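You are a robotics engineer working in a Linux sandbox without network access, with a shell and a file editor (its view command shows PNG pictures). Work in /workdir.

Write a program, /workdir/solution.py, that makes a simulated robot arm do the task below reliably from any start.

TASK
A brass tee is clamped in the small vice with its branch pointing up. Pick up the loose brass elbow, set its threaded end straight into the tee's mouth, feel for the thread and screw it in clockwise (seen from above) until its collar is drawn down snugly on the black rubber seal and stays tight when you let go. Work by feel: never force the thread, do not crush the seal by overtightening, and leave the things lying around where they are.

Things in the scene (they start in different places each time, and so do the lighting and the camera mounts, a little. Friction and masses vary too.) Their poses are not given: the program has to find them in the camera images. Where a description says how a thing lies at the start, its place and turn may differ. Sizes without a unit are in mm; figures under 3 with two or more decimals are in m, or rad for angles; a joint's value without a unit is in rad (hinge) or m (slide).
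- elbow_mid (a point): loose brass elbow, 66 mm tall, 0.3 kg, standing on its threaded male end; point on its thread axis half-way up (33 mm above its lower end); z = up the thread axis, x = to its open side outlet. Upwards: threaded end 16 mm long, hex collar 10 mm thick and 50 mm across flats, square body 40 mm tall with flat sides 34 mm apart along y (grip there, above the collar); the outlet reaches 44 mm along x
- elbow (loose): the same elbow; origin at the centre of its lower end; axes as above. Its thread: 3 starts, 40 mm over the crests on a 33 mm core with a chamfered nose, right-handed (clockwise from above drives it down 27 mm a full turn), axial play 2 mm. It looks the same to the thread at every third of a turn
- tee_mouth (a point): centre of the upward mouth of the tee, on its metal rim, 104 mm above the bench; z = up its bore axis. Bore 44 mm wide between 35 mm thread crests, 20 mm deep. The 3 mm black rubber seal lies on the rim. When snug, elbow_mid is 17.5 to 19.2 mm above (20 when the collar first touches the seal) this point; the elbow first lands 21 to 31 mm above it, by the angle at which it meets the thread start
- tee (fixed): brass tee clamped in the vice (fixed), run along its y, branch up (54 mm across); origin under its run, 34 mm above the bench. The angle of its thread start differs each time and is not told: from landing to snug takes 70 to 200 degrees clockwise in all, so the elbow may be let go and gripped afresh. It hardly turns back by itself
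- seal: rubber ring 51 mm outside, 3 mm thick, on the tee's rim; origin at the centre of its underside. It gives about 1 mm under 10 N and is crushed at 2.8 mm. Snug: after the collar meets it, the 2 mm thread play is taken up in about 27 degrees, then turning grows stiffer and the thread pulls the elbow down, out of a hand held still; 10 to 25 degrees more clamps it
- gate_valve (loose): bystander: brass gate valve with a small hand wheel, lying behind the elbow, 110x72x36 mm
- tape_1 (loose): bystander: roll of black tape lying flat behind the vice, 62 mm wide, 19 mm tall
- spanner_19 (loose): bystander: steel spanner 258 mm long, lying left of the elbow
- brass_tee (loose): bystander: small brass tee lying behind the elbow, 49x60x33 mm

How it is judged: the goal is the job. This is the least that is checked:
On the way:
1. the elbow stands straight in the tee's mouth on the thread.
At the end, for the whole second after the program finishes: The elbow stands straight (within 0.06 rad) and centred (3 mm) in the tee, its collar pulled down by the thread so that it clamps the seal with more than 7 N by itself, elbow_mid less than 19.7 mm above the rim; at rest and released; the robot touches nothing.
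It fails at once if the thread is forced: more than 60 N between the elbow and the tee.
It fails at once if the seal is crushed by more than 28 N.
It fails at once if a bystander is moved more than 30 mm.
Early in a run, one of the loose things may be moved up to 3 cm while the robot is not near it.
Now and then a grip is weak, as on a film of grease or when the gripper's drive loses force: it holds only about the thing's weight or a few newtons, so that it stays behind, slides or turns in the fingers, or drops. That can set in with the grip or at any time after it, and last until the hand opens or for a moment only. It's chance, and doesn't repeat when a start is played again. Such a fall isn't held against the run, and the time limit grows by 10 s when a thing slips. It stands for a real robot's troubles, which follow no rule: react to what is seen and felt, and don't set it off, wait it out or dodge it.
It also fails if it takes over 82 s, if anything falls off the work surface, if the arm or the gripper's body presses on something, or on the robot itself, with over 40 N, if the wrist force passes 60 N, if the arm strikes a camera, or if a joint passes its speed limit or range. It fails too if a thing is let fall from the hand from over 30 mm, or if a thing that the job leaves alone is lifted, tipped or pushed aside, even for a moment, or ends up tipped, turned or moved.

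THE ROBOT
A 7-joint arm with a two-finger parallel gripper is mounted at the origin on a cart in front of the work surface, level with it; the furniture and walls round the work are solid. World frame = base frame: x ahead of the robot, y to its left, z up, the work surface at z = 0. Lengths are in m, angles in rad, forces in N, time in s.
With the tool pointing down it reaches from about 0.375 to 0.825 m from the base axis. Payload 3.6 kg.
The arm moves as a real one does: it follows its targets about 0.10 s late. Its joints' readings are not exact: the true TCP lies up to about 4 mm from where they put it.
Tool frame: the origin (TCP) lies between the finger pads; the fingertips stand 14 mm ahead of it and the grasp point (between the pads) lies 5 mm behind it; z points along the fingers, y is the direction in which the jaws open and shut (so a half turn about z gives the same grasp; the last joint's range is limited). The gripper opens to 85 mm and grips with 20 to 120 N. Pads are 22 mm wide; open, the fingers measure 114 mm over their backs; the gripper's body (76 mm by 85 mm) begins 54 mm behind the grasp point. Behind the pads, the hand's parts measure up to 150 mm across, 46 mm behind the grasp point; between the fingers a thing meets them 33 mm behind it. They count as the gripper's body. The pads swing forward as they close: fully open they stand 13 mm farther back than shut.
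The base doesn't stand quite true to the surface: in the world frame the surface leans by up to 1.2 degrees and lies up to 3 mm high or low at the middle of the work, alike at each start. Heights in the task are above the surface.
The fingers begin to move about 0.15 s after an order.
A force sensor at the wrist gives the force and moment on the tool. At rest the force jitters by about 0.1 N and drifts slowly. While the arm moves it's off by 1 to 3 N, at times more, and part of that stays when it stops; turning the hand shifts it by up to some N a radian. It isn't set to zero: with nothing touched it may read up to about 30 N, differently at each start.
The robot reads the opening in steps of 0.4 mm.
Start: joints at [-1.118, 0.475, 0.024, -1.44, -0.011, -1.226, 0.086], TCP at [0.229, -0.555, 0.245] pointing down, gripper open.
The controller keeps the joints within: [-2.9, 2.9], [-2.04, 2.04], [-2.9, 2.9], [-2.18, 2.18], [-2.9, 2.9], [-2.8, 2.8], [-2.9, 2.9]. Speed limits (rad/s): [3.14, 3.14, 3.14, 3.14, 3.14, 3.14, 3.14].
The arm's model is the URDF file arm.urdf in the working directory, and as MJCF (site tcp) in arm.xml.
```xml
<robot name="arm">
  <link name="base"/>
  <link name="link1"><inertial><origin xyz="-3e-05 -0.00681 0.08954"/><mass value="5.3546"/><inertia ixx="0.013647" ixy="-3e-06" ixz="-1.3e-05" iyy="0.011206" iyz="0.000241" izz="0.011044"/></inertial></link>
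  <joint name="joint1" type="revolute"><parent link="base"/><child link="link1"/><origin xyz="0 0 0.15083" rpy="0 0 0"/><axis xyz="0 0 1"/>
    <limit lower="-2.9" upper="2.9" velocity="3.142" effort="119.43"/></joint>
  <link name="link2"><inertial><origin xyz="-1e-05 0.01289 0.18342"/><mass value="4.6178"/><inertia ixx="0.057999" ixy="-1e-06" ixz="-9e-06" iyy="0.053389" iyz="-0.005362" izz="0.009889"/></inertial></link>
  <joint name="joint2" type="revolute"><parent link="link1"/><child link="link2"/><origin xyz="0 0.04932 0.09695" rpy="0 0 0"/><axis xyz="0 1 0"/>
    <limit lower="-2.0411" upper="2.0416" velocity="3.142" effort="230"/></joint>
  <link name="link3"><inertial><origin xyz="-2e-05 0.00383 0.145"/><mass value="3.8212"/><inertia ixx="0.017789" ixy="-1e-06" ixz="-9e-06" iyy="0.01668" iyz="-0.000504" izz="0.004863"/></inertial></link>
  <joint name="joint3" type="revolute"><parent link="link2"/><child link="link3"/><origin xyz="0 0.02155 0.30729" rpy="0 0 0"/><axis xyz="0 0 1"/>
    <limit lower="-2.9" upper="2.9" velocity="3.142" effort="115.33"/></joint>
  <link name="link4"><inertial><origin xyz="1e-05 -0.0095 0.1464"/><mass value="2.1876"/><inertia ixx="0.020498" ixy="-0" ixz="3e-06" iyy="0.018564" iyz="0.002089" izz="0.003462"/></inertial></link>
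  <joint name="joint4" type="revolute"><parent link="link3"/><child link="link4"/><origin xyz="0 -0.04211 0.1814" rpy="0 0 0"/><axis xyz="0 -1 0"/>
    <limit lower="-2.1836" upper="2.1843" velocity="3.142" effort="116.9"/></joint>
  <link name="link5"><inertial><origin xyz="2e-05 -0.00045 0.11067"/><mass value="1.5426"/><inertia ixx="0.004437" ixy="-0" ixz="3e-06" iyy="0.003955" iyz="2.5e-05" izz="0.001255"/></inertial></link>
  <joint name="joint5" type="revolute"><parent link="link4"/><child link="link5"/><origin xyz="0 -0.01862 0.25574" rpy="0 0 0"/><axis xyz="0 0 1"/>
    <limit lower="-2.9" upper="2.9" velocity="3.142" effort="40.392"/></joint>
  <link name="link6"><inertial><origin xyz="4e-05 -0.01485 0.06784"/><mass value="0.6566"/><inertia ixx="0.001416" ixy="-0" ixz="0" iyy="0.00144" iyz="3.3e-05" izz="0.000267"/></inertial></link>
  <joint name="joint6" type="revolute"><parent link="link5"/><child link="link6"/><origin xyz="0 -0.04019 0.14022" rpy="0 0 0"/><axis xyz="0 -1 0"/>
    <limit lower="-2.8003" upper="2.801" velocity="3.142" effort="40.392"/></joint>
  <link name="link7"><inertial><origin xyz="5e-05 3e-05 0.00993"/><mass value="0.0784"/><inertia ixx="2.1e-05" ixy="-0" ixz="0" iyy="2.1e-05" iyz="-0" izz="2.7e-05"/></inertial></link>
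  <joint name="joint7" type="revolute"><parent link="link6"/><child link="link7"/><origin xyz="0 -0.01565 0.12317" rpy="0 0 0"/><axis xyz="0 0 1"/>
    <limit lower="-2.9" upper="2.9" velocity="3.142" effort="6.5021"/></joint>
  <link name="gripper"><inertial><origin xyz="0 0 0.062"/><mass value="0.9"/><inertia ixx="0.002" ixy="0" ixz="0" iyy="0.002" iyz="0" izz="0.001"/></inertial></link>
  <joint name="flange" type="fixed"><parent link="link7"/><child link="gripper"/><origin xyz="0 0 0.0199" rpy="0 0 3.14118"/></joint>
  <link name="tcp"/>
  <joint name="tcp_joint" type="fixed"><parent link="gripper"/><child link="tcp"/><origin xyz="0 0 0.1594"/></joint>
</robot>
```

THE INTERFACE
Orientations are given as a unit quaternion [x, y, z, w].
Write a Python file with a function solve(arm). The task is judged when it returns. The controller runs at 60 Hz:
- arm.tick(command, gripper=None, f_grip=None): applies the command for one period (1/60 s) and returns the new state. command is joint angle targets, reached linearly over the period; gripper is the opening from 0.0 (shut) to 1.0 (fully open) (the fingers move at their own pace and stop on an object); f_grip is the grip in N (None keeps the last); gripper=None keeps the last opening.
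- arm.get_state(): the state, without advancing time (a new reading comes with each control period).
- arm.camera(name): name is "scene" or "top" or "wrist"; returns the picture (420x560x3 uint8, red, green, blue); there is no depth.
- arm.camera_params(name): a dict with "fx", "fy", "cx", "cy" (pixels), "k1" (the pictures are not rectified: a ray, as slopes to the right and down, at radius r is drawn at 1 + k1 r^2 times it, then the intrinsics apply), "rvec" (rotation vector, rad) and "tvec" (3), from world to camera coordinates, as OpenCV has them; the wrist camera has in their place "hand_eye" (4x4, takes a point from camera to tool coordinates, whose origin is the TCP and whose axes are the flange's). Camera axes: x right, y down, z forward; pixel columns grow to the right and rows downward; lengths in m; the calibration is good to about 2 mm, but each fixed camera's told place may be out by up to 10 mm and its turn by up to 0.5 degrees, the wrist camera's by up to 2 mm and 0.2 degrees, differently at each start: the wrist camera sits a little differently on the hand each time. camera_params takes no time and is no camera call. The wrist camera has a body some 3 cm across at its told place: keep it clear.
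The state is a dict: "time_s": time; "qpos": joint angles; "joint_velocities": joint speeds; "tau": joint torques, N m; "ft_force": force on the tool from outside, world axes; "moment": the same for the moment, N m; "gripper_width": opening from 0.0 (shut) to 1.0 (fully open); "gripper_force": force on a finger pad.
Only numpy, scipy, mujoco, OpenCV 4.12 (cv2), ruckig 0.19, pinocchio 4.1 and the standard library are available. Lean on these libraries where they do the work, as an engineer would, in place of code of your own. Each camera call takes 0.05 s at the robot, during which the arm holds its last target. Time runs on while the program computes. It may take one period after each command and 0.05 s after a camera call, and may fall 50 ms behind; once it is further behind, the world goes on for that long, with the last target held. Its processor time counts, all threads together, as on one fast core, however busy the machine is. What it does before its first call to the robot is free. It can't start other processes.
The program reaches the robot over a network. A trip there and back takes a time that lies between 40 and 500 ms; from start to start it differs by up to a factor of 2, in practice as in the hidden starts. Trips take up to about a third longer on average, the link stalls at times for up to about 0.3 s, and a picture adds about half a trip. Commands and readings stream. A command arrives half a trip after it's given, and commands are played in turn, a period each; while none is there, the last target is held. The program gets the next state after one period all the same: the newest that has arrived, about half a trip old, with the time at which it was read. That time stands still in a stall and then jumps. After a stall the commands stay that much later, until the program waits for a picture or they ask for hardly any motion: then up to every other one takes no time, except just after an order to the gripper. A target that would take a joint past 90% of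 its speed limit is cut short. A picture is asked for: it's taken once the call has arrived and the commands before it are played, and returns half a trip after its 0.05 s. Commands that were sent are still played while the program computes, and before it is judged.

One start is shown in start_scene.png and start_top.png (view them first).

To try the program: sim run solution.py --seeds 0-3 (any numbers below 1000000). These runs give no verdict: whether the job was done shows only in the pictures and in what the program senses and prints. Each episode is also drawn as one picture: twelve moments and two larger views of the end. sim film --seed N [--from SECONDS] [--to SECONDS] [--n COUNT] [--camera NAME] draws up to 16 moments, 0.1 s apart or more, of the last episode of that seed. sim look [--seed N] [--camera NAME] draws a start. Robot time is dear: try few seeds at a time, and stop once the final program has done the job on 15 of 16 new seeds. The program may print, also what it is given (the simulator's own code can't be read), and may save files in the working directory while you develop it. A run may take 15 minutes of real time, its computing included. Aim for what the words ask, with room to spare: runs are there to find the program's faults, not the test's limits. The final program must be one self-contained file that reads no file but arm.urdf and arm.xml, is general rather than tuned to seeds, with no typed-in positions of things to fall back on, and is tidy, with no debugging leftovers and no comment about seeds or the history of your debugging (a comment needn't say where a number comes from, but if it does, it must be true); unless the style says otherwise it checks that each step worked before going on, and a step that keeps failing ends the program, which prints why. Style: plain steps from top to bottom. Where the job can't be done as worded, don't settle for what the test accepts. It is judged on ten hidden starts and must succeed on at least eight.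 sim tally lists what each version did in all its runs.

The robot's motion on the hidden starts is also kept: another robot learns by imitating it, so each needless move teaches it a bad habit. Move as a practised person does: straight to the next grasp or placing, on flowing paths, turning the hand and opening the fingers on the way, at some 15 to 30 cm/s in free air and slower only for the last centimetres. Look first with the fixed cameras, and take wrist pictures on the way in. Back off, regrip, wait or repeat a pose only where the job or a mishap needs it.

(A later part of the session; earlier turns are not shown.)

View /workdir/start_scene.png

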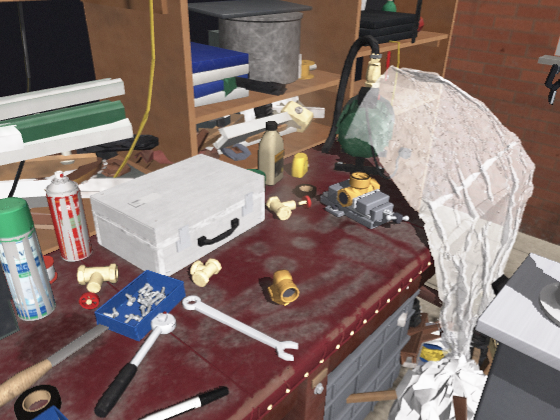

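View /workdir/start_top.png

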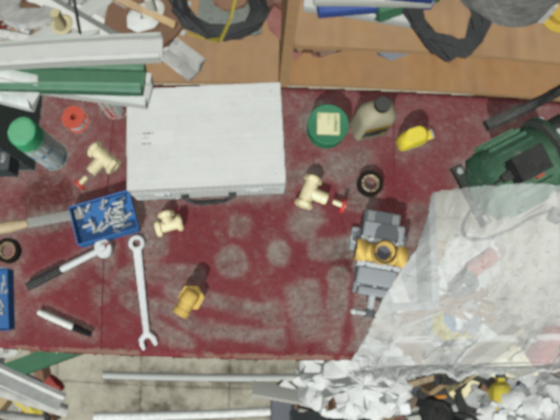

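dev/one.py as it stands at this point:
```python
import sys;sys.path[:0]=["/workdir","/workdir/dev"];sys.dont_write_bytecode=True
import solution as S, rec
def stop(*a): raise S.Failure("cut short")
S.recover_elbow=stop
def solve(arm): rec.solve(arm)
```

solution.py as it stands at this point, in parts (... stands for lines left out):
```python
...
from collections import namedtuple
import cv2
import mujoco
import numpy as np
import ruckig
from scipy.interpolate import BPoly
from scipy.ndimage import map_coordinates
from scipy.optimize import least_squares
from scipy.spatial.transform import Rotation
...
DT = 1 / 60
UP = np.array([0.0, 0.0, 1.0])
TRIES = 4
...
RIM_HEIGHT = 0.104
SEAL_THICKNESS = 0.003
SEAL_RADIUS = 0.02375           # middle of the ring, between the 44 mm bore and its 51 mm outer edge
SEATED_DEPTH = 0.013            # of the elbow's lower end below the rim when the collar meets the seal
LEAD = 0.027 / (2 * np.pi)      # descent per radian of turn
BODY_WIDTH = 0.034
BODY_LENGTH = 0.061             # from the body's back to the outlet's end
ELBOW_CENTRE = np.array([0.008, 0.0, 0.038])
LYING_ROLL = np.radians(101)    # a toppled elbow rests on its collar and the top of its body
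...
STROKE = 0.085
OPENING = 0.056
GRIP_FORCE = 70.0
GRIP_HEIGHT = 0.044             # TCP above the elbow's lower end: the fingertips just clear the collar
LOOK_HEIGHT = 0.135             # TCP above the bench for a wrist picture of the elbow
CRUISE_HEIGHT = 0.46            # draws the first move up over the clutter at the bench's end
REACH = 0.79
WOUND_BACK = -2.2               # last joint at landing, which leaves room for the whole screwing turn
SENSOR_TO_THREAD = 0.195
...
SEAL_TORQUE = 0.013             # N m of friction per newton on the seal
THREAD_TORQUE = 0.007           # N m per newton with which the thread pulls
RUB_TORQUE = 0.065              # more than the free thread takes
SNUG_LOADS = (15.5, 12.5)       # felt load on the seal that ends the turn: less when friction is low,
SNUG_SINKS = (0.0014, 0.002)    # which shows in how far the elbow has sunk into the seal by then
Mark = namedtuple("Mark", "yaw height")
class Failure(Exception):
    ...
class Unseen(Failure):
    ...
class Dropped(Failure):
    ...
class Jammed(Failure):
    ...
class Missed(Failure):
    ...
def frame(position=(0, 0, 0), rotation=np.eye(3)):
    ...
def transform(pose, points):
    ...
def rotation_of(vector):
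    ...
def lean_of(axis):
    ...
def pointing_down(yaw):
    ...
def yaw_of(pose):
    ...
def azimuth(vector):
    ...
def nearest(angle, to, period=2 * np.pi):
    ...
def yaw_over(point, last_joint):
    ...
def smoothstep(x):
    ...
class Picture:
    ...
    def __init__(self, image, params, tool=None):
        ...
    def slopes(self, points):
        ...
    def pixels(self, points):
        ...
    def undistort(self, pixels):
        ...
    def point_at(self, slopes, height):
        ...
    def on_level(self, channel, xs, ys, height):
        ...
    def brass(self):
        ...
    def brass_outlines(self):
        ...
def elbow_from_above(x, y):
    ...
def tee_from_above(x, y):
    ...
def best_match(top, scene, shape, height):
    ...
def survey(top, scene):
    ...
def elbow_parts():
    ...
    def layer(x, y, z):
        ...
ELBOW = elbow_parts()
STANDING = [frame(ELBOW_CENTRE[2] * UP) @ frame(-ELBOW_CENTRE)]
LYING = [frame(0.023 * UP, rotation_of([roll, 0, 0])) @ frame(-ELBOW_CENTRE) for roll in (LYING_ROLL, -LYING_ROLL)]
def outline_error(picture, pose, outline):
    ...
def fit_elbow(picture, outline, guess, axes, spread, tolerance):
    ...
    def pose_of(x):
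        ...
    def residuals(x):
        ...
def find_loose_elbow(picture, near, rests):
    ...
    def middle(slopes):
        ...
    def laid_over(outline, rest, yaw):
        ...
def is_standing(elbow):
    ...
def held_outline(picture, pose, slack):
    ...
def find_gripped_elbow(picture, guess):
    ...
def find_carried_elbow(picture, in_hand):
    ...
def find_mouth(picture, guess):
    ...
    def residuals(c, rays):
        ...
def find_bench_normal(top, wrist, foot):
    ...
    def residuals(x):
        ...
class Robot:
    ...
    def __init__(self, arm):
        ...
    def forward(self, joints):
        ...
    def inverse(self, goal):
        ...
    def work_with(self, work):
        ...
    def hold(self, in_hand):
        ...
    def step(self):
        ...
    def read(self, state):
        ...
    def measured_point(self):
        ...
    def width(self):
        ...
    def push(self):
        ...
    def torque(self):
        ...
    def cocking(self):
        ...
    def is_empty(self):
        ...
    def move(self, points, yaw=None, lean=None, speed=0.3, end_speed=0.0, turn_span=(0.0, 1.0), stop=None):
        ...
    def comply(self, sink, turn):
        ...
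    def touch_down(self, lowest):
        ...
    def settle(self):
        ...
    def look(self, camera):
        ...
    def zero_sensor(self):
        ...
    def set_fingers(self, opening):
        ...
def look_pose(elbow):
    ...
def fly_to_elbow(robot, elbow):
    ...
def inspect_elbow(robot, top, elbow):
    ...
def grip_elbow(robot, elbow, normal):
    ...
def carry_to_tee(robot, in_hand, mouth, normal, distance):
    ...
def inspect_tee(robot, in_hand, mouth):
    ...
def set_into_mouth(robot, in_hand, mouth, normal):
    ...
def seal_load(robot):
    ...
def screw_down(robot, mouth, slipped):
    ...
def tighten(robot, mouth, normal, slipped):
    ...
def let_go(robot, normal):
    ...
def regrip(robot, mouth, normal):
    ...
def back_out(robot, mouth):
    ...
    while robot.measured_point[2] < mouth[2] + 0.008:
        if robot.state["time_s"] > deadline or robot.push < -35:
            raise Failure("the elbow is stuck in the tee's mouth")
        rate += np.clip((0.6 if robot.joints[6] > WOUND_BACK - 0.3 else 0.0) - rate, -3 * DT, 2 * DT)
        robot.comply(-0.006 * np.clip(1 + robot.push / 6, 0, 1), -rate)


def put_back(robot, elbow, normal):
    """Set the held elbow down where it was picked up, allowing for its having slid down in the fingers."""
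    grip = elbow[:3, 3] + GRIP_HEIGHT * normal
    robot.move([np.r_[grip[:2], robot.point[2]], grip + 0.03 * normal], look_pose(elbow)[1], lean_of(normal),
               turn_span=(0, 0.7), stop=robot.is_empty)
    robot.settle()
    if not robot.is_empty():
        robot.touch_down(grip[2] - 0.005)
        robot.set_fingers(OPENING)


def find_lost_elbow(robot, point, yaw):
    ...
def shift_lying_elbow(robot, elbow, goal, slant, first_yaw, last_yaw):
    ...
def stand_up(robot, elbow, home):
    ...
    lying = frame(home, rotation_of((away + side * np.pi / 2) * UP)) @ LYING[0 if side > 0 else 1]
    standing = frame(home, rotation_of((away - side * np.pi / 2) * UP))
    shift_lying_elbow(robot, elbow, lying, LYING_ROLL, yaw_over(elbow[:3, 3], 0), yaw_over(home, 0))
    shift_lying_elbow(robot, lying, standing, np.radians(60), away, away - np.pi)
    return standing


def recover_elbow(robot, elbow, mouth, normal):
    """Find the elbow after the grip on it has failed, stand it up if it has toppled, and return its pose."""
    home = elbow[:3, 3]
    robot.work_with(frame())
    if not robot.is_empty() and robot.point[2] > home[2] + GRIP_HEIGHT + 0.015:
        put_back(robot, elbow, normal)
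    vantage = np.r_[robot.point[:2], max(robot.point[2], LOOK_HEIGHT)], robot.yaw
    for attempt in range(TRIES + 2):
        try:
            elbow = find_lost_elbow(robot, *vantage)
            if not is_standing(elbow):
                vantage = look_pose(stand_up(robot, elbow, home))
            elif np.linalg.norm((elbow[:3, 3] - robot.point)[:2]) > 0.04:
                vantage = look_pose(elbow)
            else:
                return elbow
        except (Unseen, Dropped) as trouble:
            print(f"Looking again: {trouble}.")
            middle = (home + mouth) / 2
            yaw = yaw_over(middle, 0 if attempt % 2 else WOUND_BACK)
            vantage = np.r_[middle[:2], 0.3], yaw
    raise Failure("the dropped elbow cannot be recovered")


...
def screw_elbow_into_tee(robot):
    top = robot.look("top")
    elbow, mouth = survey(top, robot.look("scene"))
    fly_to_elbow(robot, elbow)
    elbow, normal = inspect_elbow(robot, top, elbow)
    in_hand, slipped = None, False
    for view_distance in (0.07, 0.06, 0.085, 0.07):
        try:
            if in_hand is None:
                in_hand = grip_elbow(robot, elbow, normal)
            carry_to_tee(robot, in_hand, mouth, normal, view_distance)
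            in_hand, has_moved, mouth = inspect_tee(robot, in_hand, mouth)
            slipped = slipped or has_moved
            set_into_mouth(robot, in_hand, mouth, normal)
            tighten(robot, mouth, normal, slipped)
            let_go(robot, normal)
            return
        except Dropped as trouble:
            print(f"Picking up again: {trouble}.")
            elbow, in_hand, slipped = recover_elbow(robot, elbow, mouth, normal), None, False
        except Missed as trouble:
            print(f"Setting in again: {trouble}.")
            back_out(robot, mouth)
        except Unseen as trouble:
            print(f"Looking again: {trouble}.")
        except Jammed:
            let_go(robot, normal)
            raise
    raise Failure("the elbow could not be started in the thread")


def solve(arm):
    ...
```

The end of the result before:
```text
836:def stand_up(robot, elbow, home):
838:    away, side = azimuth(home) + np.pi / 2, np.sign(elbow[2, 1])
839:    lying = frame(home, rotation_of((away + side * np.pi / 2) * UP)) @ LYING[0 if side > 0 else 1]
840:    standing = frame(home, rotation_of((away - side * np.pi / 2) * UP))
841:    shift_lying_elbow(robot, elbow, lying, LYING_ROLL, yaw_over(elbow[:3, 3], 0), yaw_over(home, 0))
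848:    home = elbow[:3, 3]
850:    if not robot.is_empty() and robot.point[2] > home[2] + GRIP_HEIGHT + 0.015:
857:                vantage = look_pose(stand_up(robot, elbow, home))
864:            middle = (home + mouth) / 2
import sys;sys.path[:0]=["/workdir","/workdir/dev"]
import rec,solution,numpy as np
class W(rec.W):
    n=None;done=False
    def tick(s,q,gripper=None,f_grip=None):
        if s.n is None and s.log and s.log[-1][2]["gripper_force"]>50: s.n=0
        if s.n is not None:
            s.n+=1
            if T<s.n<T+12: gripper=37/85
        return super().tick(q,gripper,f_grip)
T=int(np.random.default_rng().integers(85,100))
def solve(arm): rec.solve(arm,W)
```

```bash
cd /workdir && python - <<'E'
s=open("solution.py").read()
def rep(a,b):
    global s
    assert s.count(a)==1,a
    s=s.replace(a,b)
rep('''def recover_elbow(robot, elbow, mouth, normal):
    """Find the elbow after the grip on it has failed, stand it up if it has toppled, and return its pose."""
    home = elbow[:3, 3]
    robot.work_with(frame())
    if not robot.is_empty() and robot.point[2] > home[2] + GRIP_HEIGHT + 0.015:
        put_back(robot, elbow, normal)
''','''def recover_elbow(robot, home, mouth, normal):
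    """Find the elbow after the hand has lost it, stand it up if it has toppled, and return its pose."""
    robot.work_with(frame())
''')
rep('''    """Set the held elbow down where it was picked up, allowing for its having slid down in the fingers."""
    grip = elbow[:3, 3] + GRIP_HEIGHT * normal
''','''    """If the elbow still hangs in the fingers, set it down by touch where it was picked up."""
    grip = elbow[:3, 3] + GRIP_HEIGHT * normal
    robot.work_with(frame())
    if robot.is_empty() or robot.point[2] < grip[2] + 0.015:
        return
''')
rep('''    in_hand, slipped = None, False
''','''    home, in_hand, slipped = elbow[:3, 3], None, False
''')
rep('''            elbow, in_hand, slipped = recover_elbow(robot, elbow, mouth, normal), None''','''            put_back(robot, elbow, normal)
            elbow, in_hand, slipped = recover_elbow(robot, home, mouth, normal), None''')
open("solution.py","w").write(s)
E
cat > dev/f_blind.py <<'E'
import sys;sys.path[:0]=["/workdir","/workdir/dev"];sys.dont_write_bytecode=True
import solution as S, rec
_f=S.find_carried_elbow
def f(p,h):
    S.find_carried_elbow=_f
    raise S.Dropped("injected: not seen in the hand")
S.find_carried_elbow=f
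def solve(arm): rec.solve(arm)
E
sim run solution.py --seeds 203; sim run dev/f_blind.py --seeds 204
```

```text
seed 203: ran (24.52 s, 0.72 s of it while the program computed)
  peaks (forces smoothed over 0.04 s; joint_speed as a share of its limit): {'wrist_N': 11.38, 'joint_speed': 0.56}
  printed:
    Looking again: the wrist camera does not show the elbow square between the fingers.
    Snug at 0.27 N m after 99 degrees, the last 34 of them sinking 1.2 mm into the seal; the elbow's end is 14.4 mm below the rim.
    Done.
seed 203 drawn, picture: /workdir/pics/film_78_203.png
1 run
seed 204: ran (35.25 s, 0.67 s of it while the program computed)
  peaks (forces smoothed over 0.04 s; joint_speed as a share of its limit): {'wrist_N': 14.43, 'joint_speed': 0.64}
  printed:
    Picking up again: injected: not seen in the hand.
    Snug at 0.25 N m after 160 degrees, the last 39 of them sinking 1.6 mm into the seal; the elbow's end is 14.7 mm below the rim.
    Done.
    tag 3967_20911
seed 204 drawn, picture: /workdir/pics/film_79_204.png
1 run
```

View /workdir/pics/film_78_203.png

```bash
cd /workdir && sim run solution.py --seeds 300-307 2>&1
```

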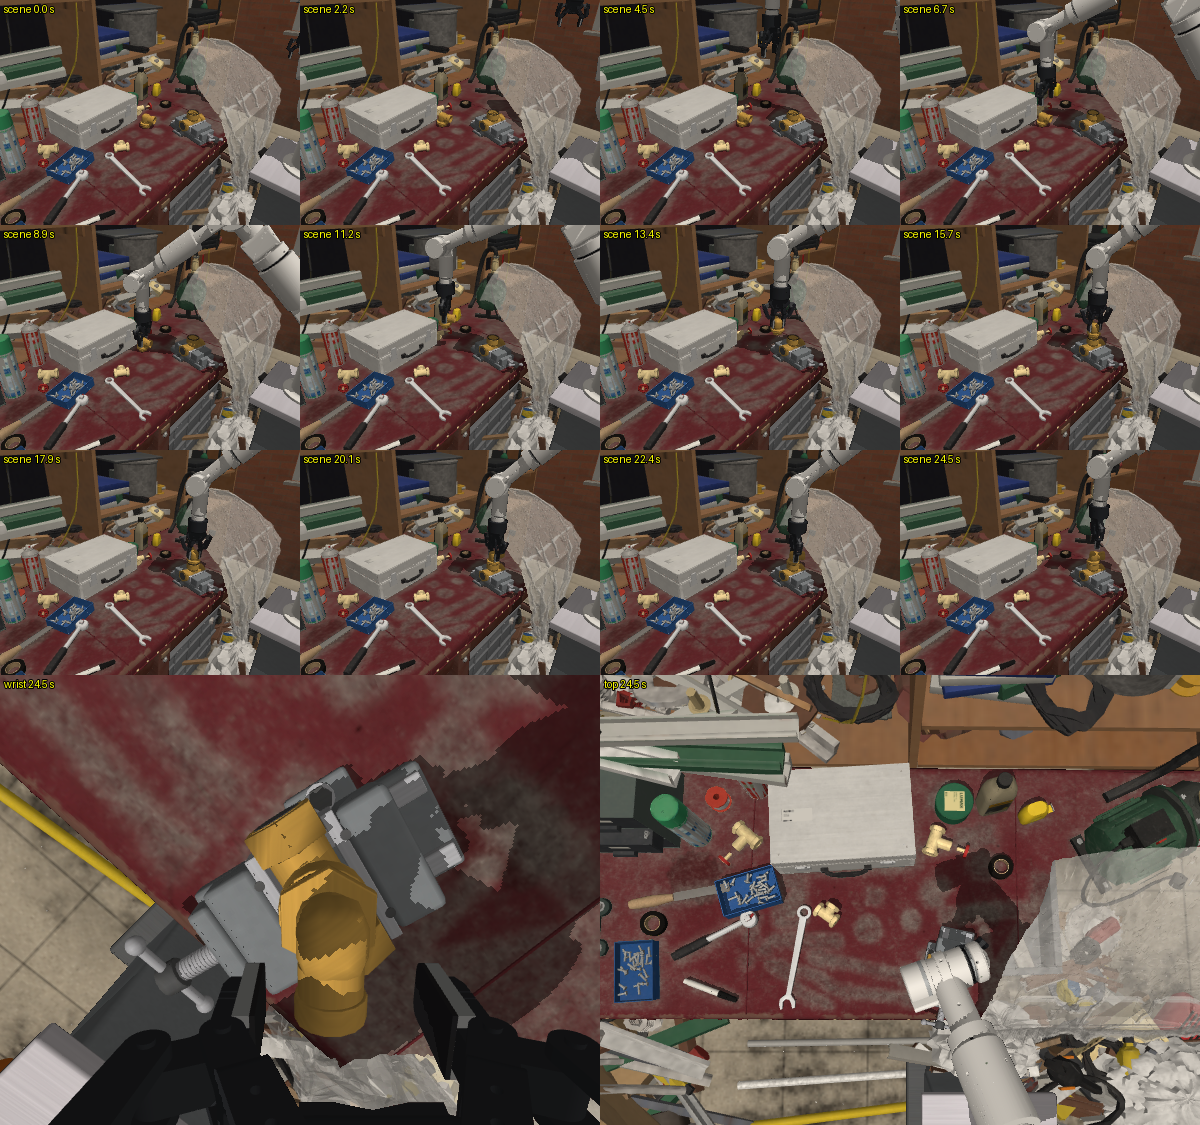

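```text
seed 300: ran (23.07 s, 1.22 s of it while the program computed)
  peaks (forces smoothed over 0.04 s; joint_speed as a share of its limit): {'wrist_N': 9.07, 'joint_speed': 0.28}
  printed:
    Snug at 0.26 N m after 170 degrees, the last 36 of them sinking 1.5 mm into the seal; the elbow's end is 14.1 mm below the rim.
    Done.
seed 301: ran (22.82 s, 1.18 s of it while the program computed)
  peaks (forces smoothed over 0.04 s; joint_speed as a share of its limit): {'wrist_N': 7.76, 'joint_speed': 0.53}
  printed:
    Snug at 0.28 N m after 118 degrees, the last 37 of them sinking 1.3 mm into the seal; the elbow's end is 13.7 mm below the rim.
    Done.
seed 302: ran (23.81 s, 0.98 s of it while the program computed)
  peaks (forces smoothed over 0.04 s; joint_speed as a share of its limit): {'wrist_N': 9.01, 'joint_speed': 0.59}
  printed:
    Snug at 0.24 N m after 139 degrees, the last 40 of them sinking 1.7 mm into the seal; the elbow's end is 14.4 mm below the rim.
    Done.
seed 303: ran (23.92 s, 1.02 s of it while the program computed)
  peaks (forces smoothed over 0.04 s; joint_speed as a share of its limit): {'wrist_N': 8.18, 'joint_speed': 0.6}
  printed:
    Snug at 0.27 N m after 184 degrees, the last 36 of them sinking 1.2 mm into the seal; the elbow's end is 13.9 mm below the rim.
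    Done.
seed 304: ran (21.61 s, 0.78 s of it while the program computed)
  peaks (forces smoothed over 0.04 s; joint_speed as a share of its limit): {'wrist_N': 11.17, 'joint_speed': 0.23}
  printed:
    Snug at 0.27 N m after 89 degrees, the last 36 of them sinking 1.4 mm into the seal; the elbow's end is 14.6 mm below the rim.
    Done.
seed 305: ran (23.75 s, 0.61 s of it while the program computed)
  peaks (forces smoothed over 0.04 s; joint_speed as a share of its limit): {'wrist_N': 10.05, 'joint_speed': 0.26}
  printed:
    Snug at 0.25 N m after 150 degrees, the last 39 of them sinking 1.6 mm into the seal; the elbow's end is 15.0 mm below the rim.
    Done.
seed 306: ran (23.24 s, 1.27 s of it while the program computed)
  peaks (forces smoothed over 0.04 s; joint_speed as a share of its limit): {'wrist_N': 8.72, 'joint_speed': 0.24}
  printed:
    Snug at 0.26 N m after 104 degrees, the last 37 of them sinking 1.5 mm into the seal; the elbow's end is 14.1 mm below the rim.
    Done.
seed 307: ran (22.62 s, 0.42 s of it while the program computed)
  peaks (forces smoothed over 0.04 s; joint_speed as a share of its limit): {'wrist_N': 8.98, 'joint_speed': 0.25}
  printed:
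    Snug at 0.27 N m after 155 degrees, the last 35 of them sinking 1.4 mm into the seal; the elbow's end is 14.8 mm below the rim.
    Done.
seed 300 drawn, picture: /workdir/pics/film_87_300.png
seed 301 drawn, picture: /workdir/pics/film_87_301.png
seed 302 drawn, picture: /workdir/pics/film_87_302.png
seed 303 drawn, picture: /workdir/pics/film_87_303.png
seed 304 drawn, picture: /workdir/pics/film_87_304.png
seed 305 drawn, picture: /workdir/pics/film_87_305.png
seed 306 drawn, picture: /workdir/pics/film_87_306.png
seed 307 drawn, picture: /workdir/pics/film_87_307.png
8 run
```

```bash
cd /workdir && sim run solution.py --seeds 308-315 2>&1; sim tally solution.py 2>&1 | tail -30
python - <<'E'
import cv2,glob,numpy as np
T=[]
for s in range(300,316):
    f=sorted(glob.glob(f"/workdir/pics/film_*_{s}.png"))[-1];im=cv2.imread(f)
    t=np.hstack([im[0:225,0:300],im[450:675,900:1200],cv2.resize(im[675:,:600],(300,225))])
    cv2.putText(t,str(s),(5,215),0,.6,(0,255,255),2);T.append(t)
cv2.imwrite("/workdir/dev/z.png",np.vstack([np.hstack(T[i:i+2]) for i in range(0,16,2)]))
E
```

View /workdir/dev/z.png

```text
seed 308: ran (24.0 s, 1.14 s of it while the program computed)
  peaks (forces smoothed over 0.04 s; joint_speed as a share of its limit): {'wrist_N': 10.94, 'joint_speed': 0.25}
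  printed:
    Snug at 0.26 N m after 179 degrees, the last 38 of them sinking 1.5 mm into the seal; the elbow's end is 13.8 mm below the rim.
    Done.
seed 309: ran (24.25 s, 0.92 s of it while the program computed)
  peaks (forces smoothed over 0.04 s; joint_speed as a share of its limit): {'wrist_N': 9.27, 'joint_speed': 0.23}
  printed:
    Snug at 0.25 N m after 163 degrees, the last 38 of them sinking 1.6 mm into the seal; the elbow's end is 14.2 mm below the rim.
    Done.
seed 310: ran (22.66 s, 0.88 s of it while the program computed)
  peaks (forces smoothed over 0.04 s; joint_speed as a share of its limit): {'wrist_N': 9.63, 'joint_speed': 0.6}
  printed:
    Snug at 0.26 N m after 125 degrees, the last 39 of them sinking 1.5 mm into the seal; the elbow's end is 14.2 mm below the rim.
    Done.
seed 311: ran (23.32 s, 0.89 s of it while the program computed)
  peaks (forces smoothed over 0.04 s; joint_speed as a share of its limit): {'wrist_N': 9.88, 'joint_speed': 0.22}
  printed:
    Snug at 0.27 N m after 140 degrees, the last 35 of them sinking 1.3 mm into the seal; the elbow's end is 14.1 mm below the rim.
    Done.
seed 312: ran (23.36 s, 0.38 s of it while the program computed)
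  peaks (forces smoothed over 0.04 s; joint_speed as a share of its limit): {'wrist_N': 8.89, 'joint_speed': 0.23}
  printed:
    Snug at 0.27 N m after 132 degrees, the last 33 of them sinking 1.3 mm into the seal; the elbow's end is 14.5 mm below the rim.
    Done.
seed 313: ran (24.1 s, 1.08 s of it while the program computed)
  peaks (forces smoothed over 0.04 s; joint_speed as a share of its limit): {'wrist_N': 9.07, 'joint_speed': 0.56}
  printed:
    Snug at 0.25 N m after 147 degrees, the last 39 of them sinking 1.6 mm into the seal; the elbow's end is 15.2 mm below the rim.
    Done.
seed 314: ran (26.47 s, 0.78 s of it while the program computed)
  peaks (forces smoothed over 0.04 s; joint_speed as a share of its limit): {'wrist_N': 11.11, 'joint_speed': 0.24}
  printed:
    Gripping afresh: the elbow sits askew in the fingers.
    Gripping afresh: the grip has gone weak.
    Snug at 0.35 N m after 13 degrees, the last 11 of them sinking 0.5 mm into the seal; the elbow's end is 14.6 mm below the rim.
    Done.
seed 315: ran (22.47 s, 0.22 s of it while the program computed)
  peaks (forces smoothed over 0.04 s; joint_speed as a share of its limit): {'wrist_N': 11.05, 'joint_speed': 0.24}
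  printed:
    Snug at 0.27 N m after 139 degrees, the last 38 of them sinking 1.4 mm into the seal; the elbow's end is 14.4 mm below the rim.
    Done.
seed 308 drawn, picture: /workdir/pics/film_95_308.png
seed 309 drawn, picture: /workdir/pics/film_95_309.png
seed 310 drawn, picture: /workdir/pics/film_95_310.png
seed 311 drawn, picture: /workdir/pics/film_95_311.png
seed 312 drawn, picture: /workdir/pics/film_95_312.png
seed 313 drawn, picture: /workdir/pics/film_95_313.png
seed 314 drawn, picture: /workdir/pics/film_95_314.png
seed 315 drawn, picture: /workdir/pics/film_95_315.png
8 run
versions 1-4: 35 runs
version 5, dev/f_drop.py: 3 runs, on seeds 1-2,17; peak wrist force 31 N, highest fall 66 mm, largest shift of a thing to be left alone 11 mm
version 6, dev/f_stay.py: 1 runs, on seeds 3; peak wrist force 10 N, highest fall 0 mm, largest shift of a thing to be left alone 0 mm
version 7, dev/f_weak.py: 1 runs, on seeds 14; peak wrist force 10 N, highest fall 0 mm, largest shift of a thing to be left alone 0 mm
version 8, dev/f_off.py: 3 runs, on seeds 15-16,18; peak wrist force 22 N, highest fall 0 mm, largest shift of a thing to be left alone 0 mm
version 9, dev/f_drop.py: 2 runs, on seeds 26-27; peak wrist force 11 N, highest fall 91 mm, largest shift of a thing to be left alone 0 mm
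version 10, dev/f_off.py: 3 runs, on seeds 28-29; peak wrist force 14 N, highest fall 0 mm, largest shift of a thing to be left alone 0 mm
version 11, solution.py: 16 runs, on seeds 100-115; peak wrist force 30 N, highest fall 0 mm, largest shift of a thing to be left alone 0 mm
version 12, dev/why.py: 3 runs, on seeds 109-111; peak wrist force 12 N, highest fall 0 mm, largest shift of a thing to be left alone 0 mm
version 13, solution.py: 9 runs, on seeds 109,200-207; peak wrist force 12 N, highest fall 0 mm, largest shift of a thing to be left alone 0 mm
version 14, dev/one.py: 1 runs, on seeds 203; peak wrist force 6 N, highest fall 0 mm, largest shift of a thing to be left alone 0 mm
version 15, solution.py as it stands: 17 runs, on seeds 203,300-315; peak wrist force 11 N, highest fall 0 mm, largest shift of a thing to be left alone 0 mm
version 16, dev/f_blind.py: 1 runs, on seeds 204; peak wrist force 14 N, highest fall 0 mm, largest shift of a thing to be left alone 0 mm
```

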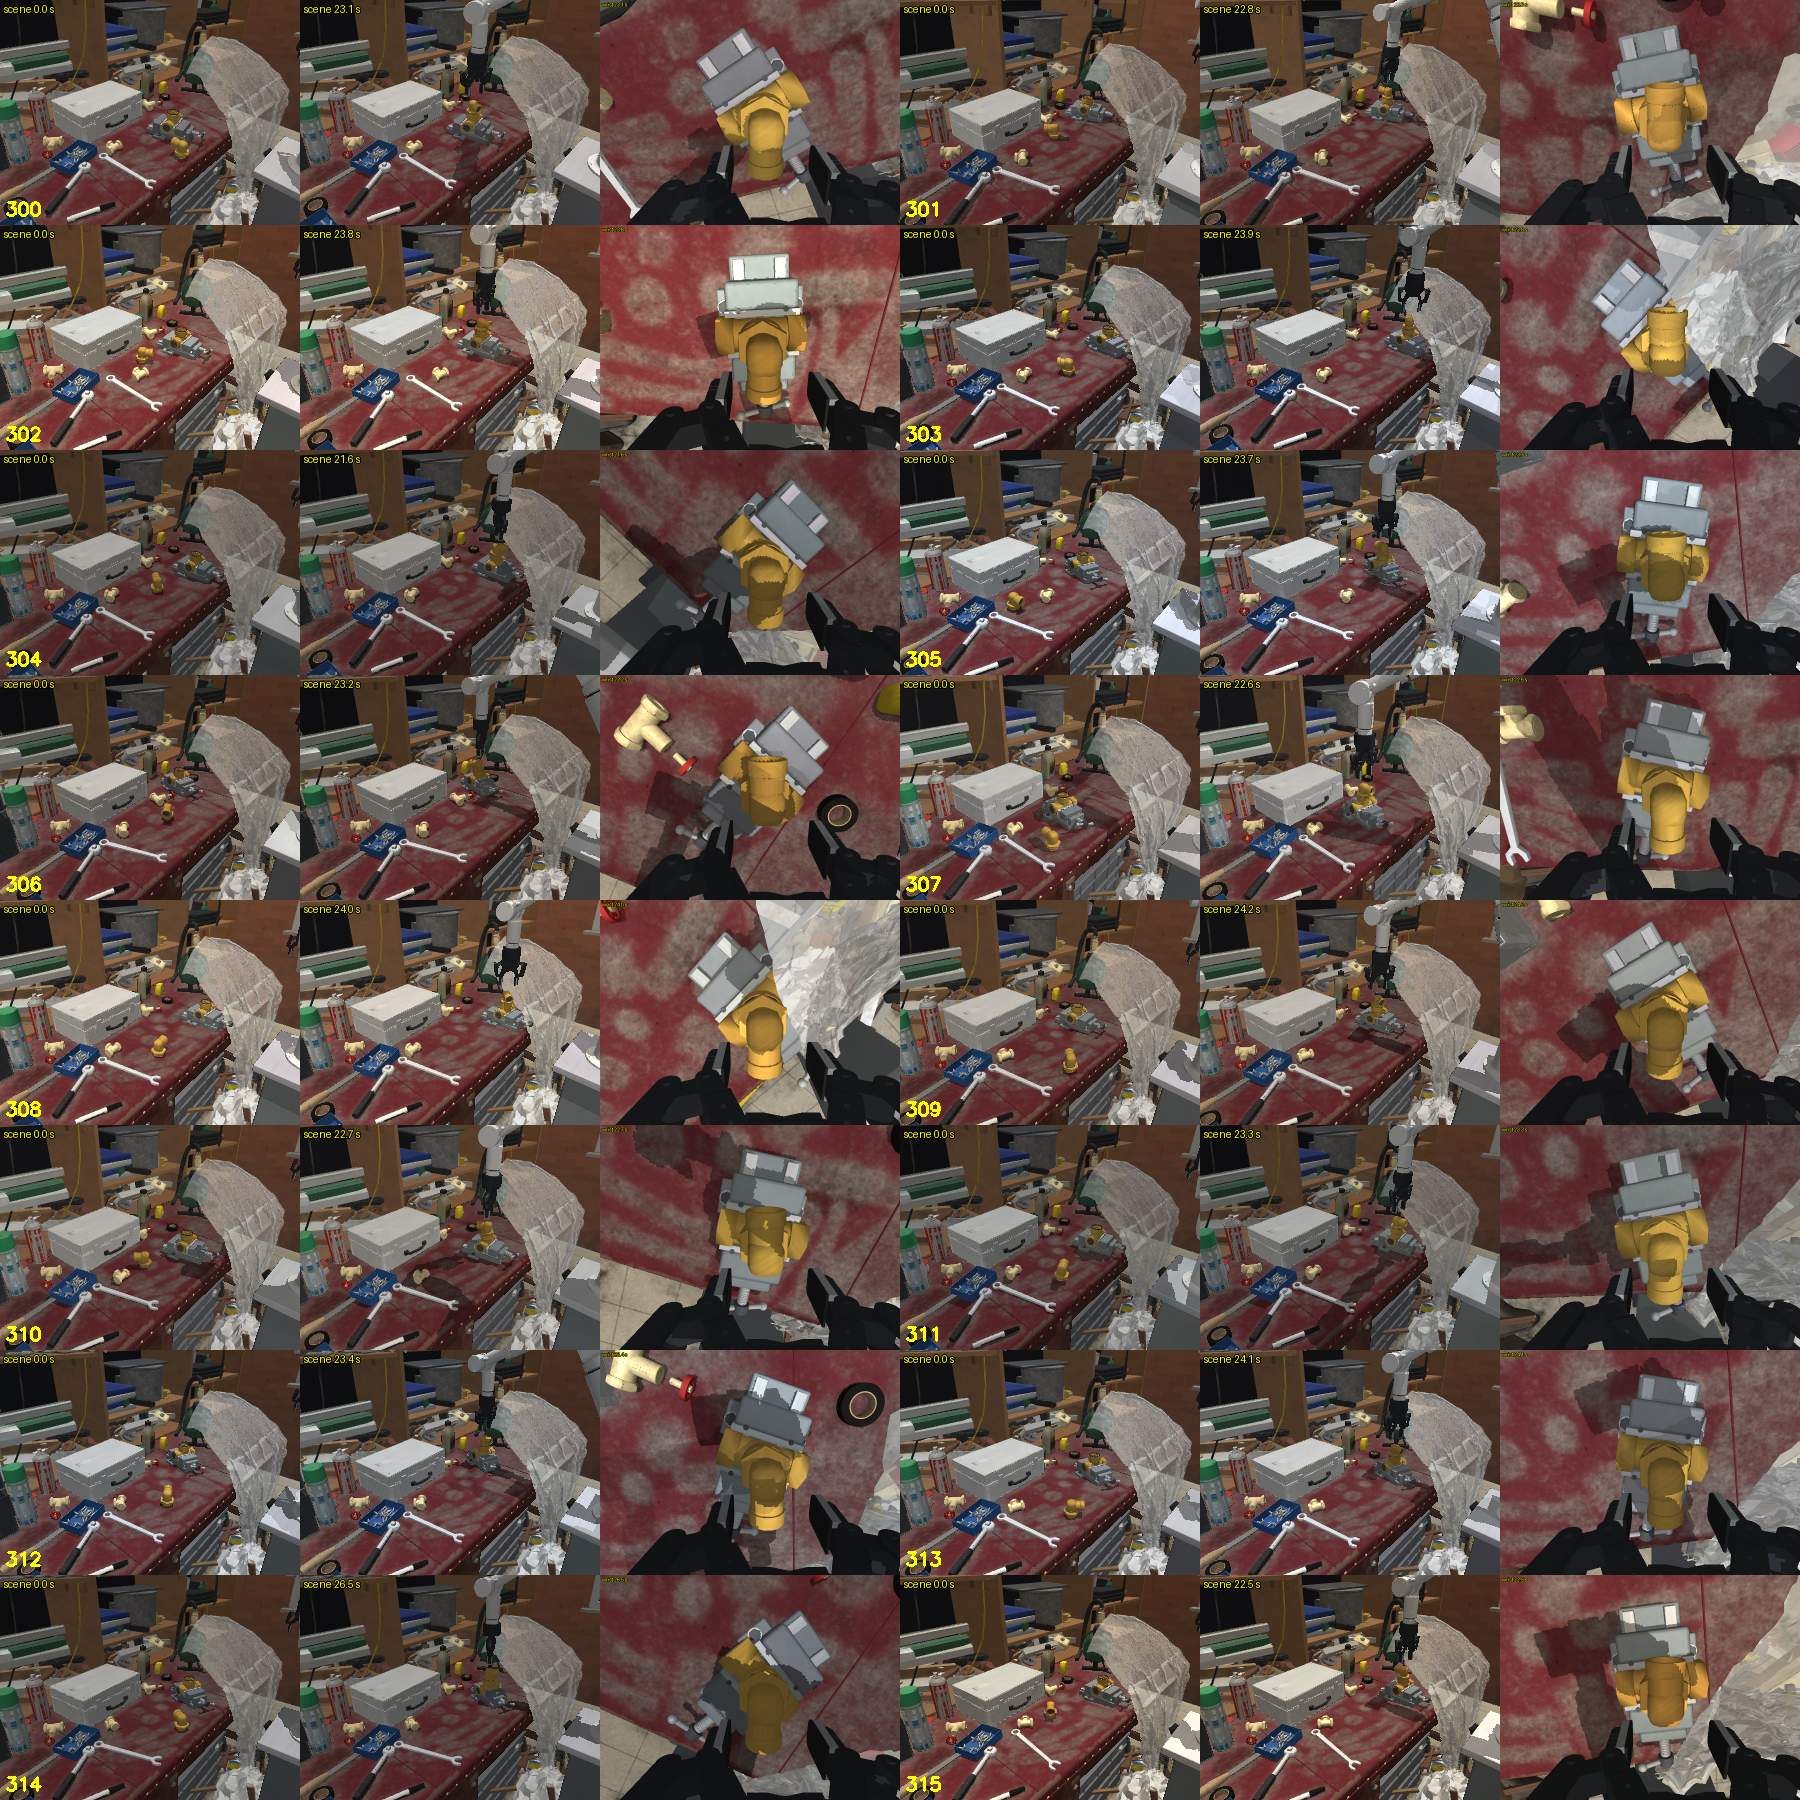

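```bash
cd /workdir && sim tally 2>&1 | head -8; python -B -c "import ast;ast.parse(open('solution.py').read());print('parses')"; awk 'length>120' solution.py; grep -n -i -E "seed|debug|open\(|pickle|todo" solution.py; wc -l solution.py
```

```text
versions 1-4: 35 runs
version 5, dev/f_drop.py: 3 runs, on seeds 1-2,17; peak wrist force 31 N, highest fall 66 mm, largest shift of a thing to be left alone 11 mm
version 6, dev/f_stay.py: 1 runs, on seeds 3; peak wrist force 10 N, highest fall 0 mm, largest shift of a thing to be left alone 0 mm
version 7, dev/f_weak.py: 1 runs, on seeds 14; peak wrist force 10 N, highest fall 0 mm, largest shift of a thing to be left alone 0 mm
version 8, dev/f_off.py: 3 runs, on seeds 15-16,18; peak wrist force 22 N, highest fall 0 mm, largest shift of a thing to be left alone 0 mm
version 9, dev/f_drop.py: 2 runs, on seeds 26-27; peak wrist force 11 N, highest fall 91 mm, largest shift of a thing to be left alone 0 mm
version 10, dev/f_off.py: 3 runs, on seeds 28-29; peak wrist force 14 N, highest fall 0 mm, largest shift of a thing to be left alone 0 mm
version 11, solution.py: 16 runs, on seeds 100-115; peak wrist force 30 N, highest fall 0 mm, largest shift of a thing to be left alone 0 mm
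parses
910 solution.py
```

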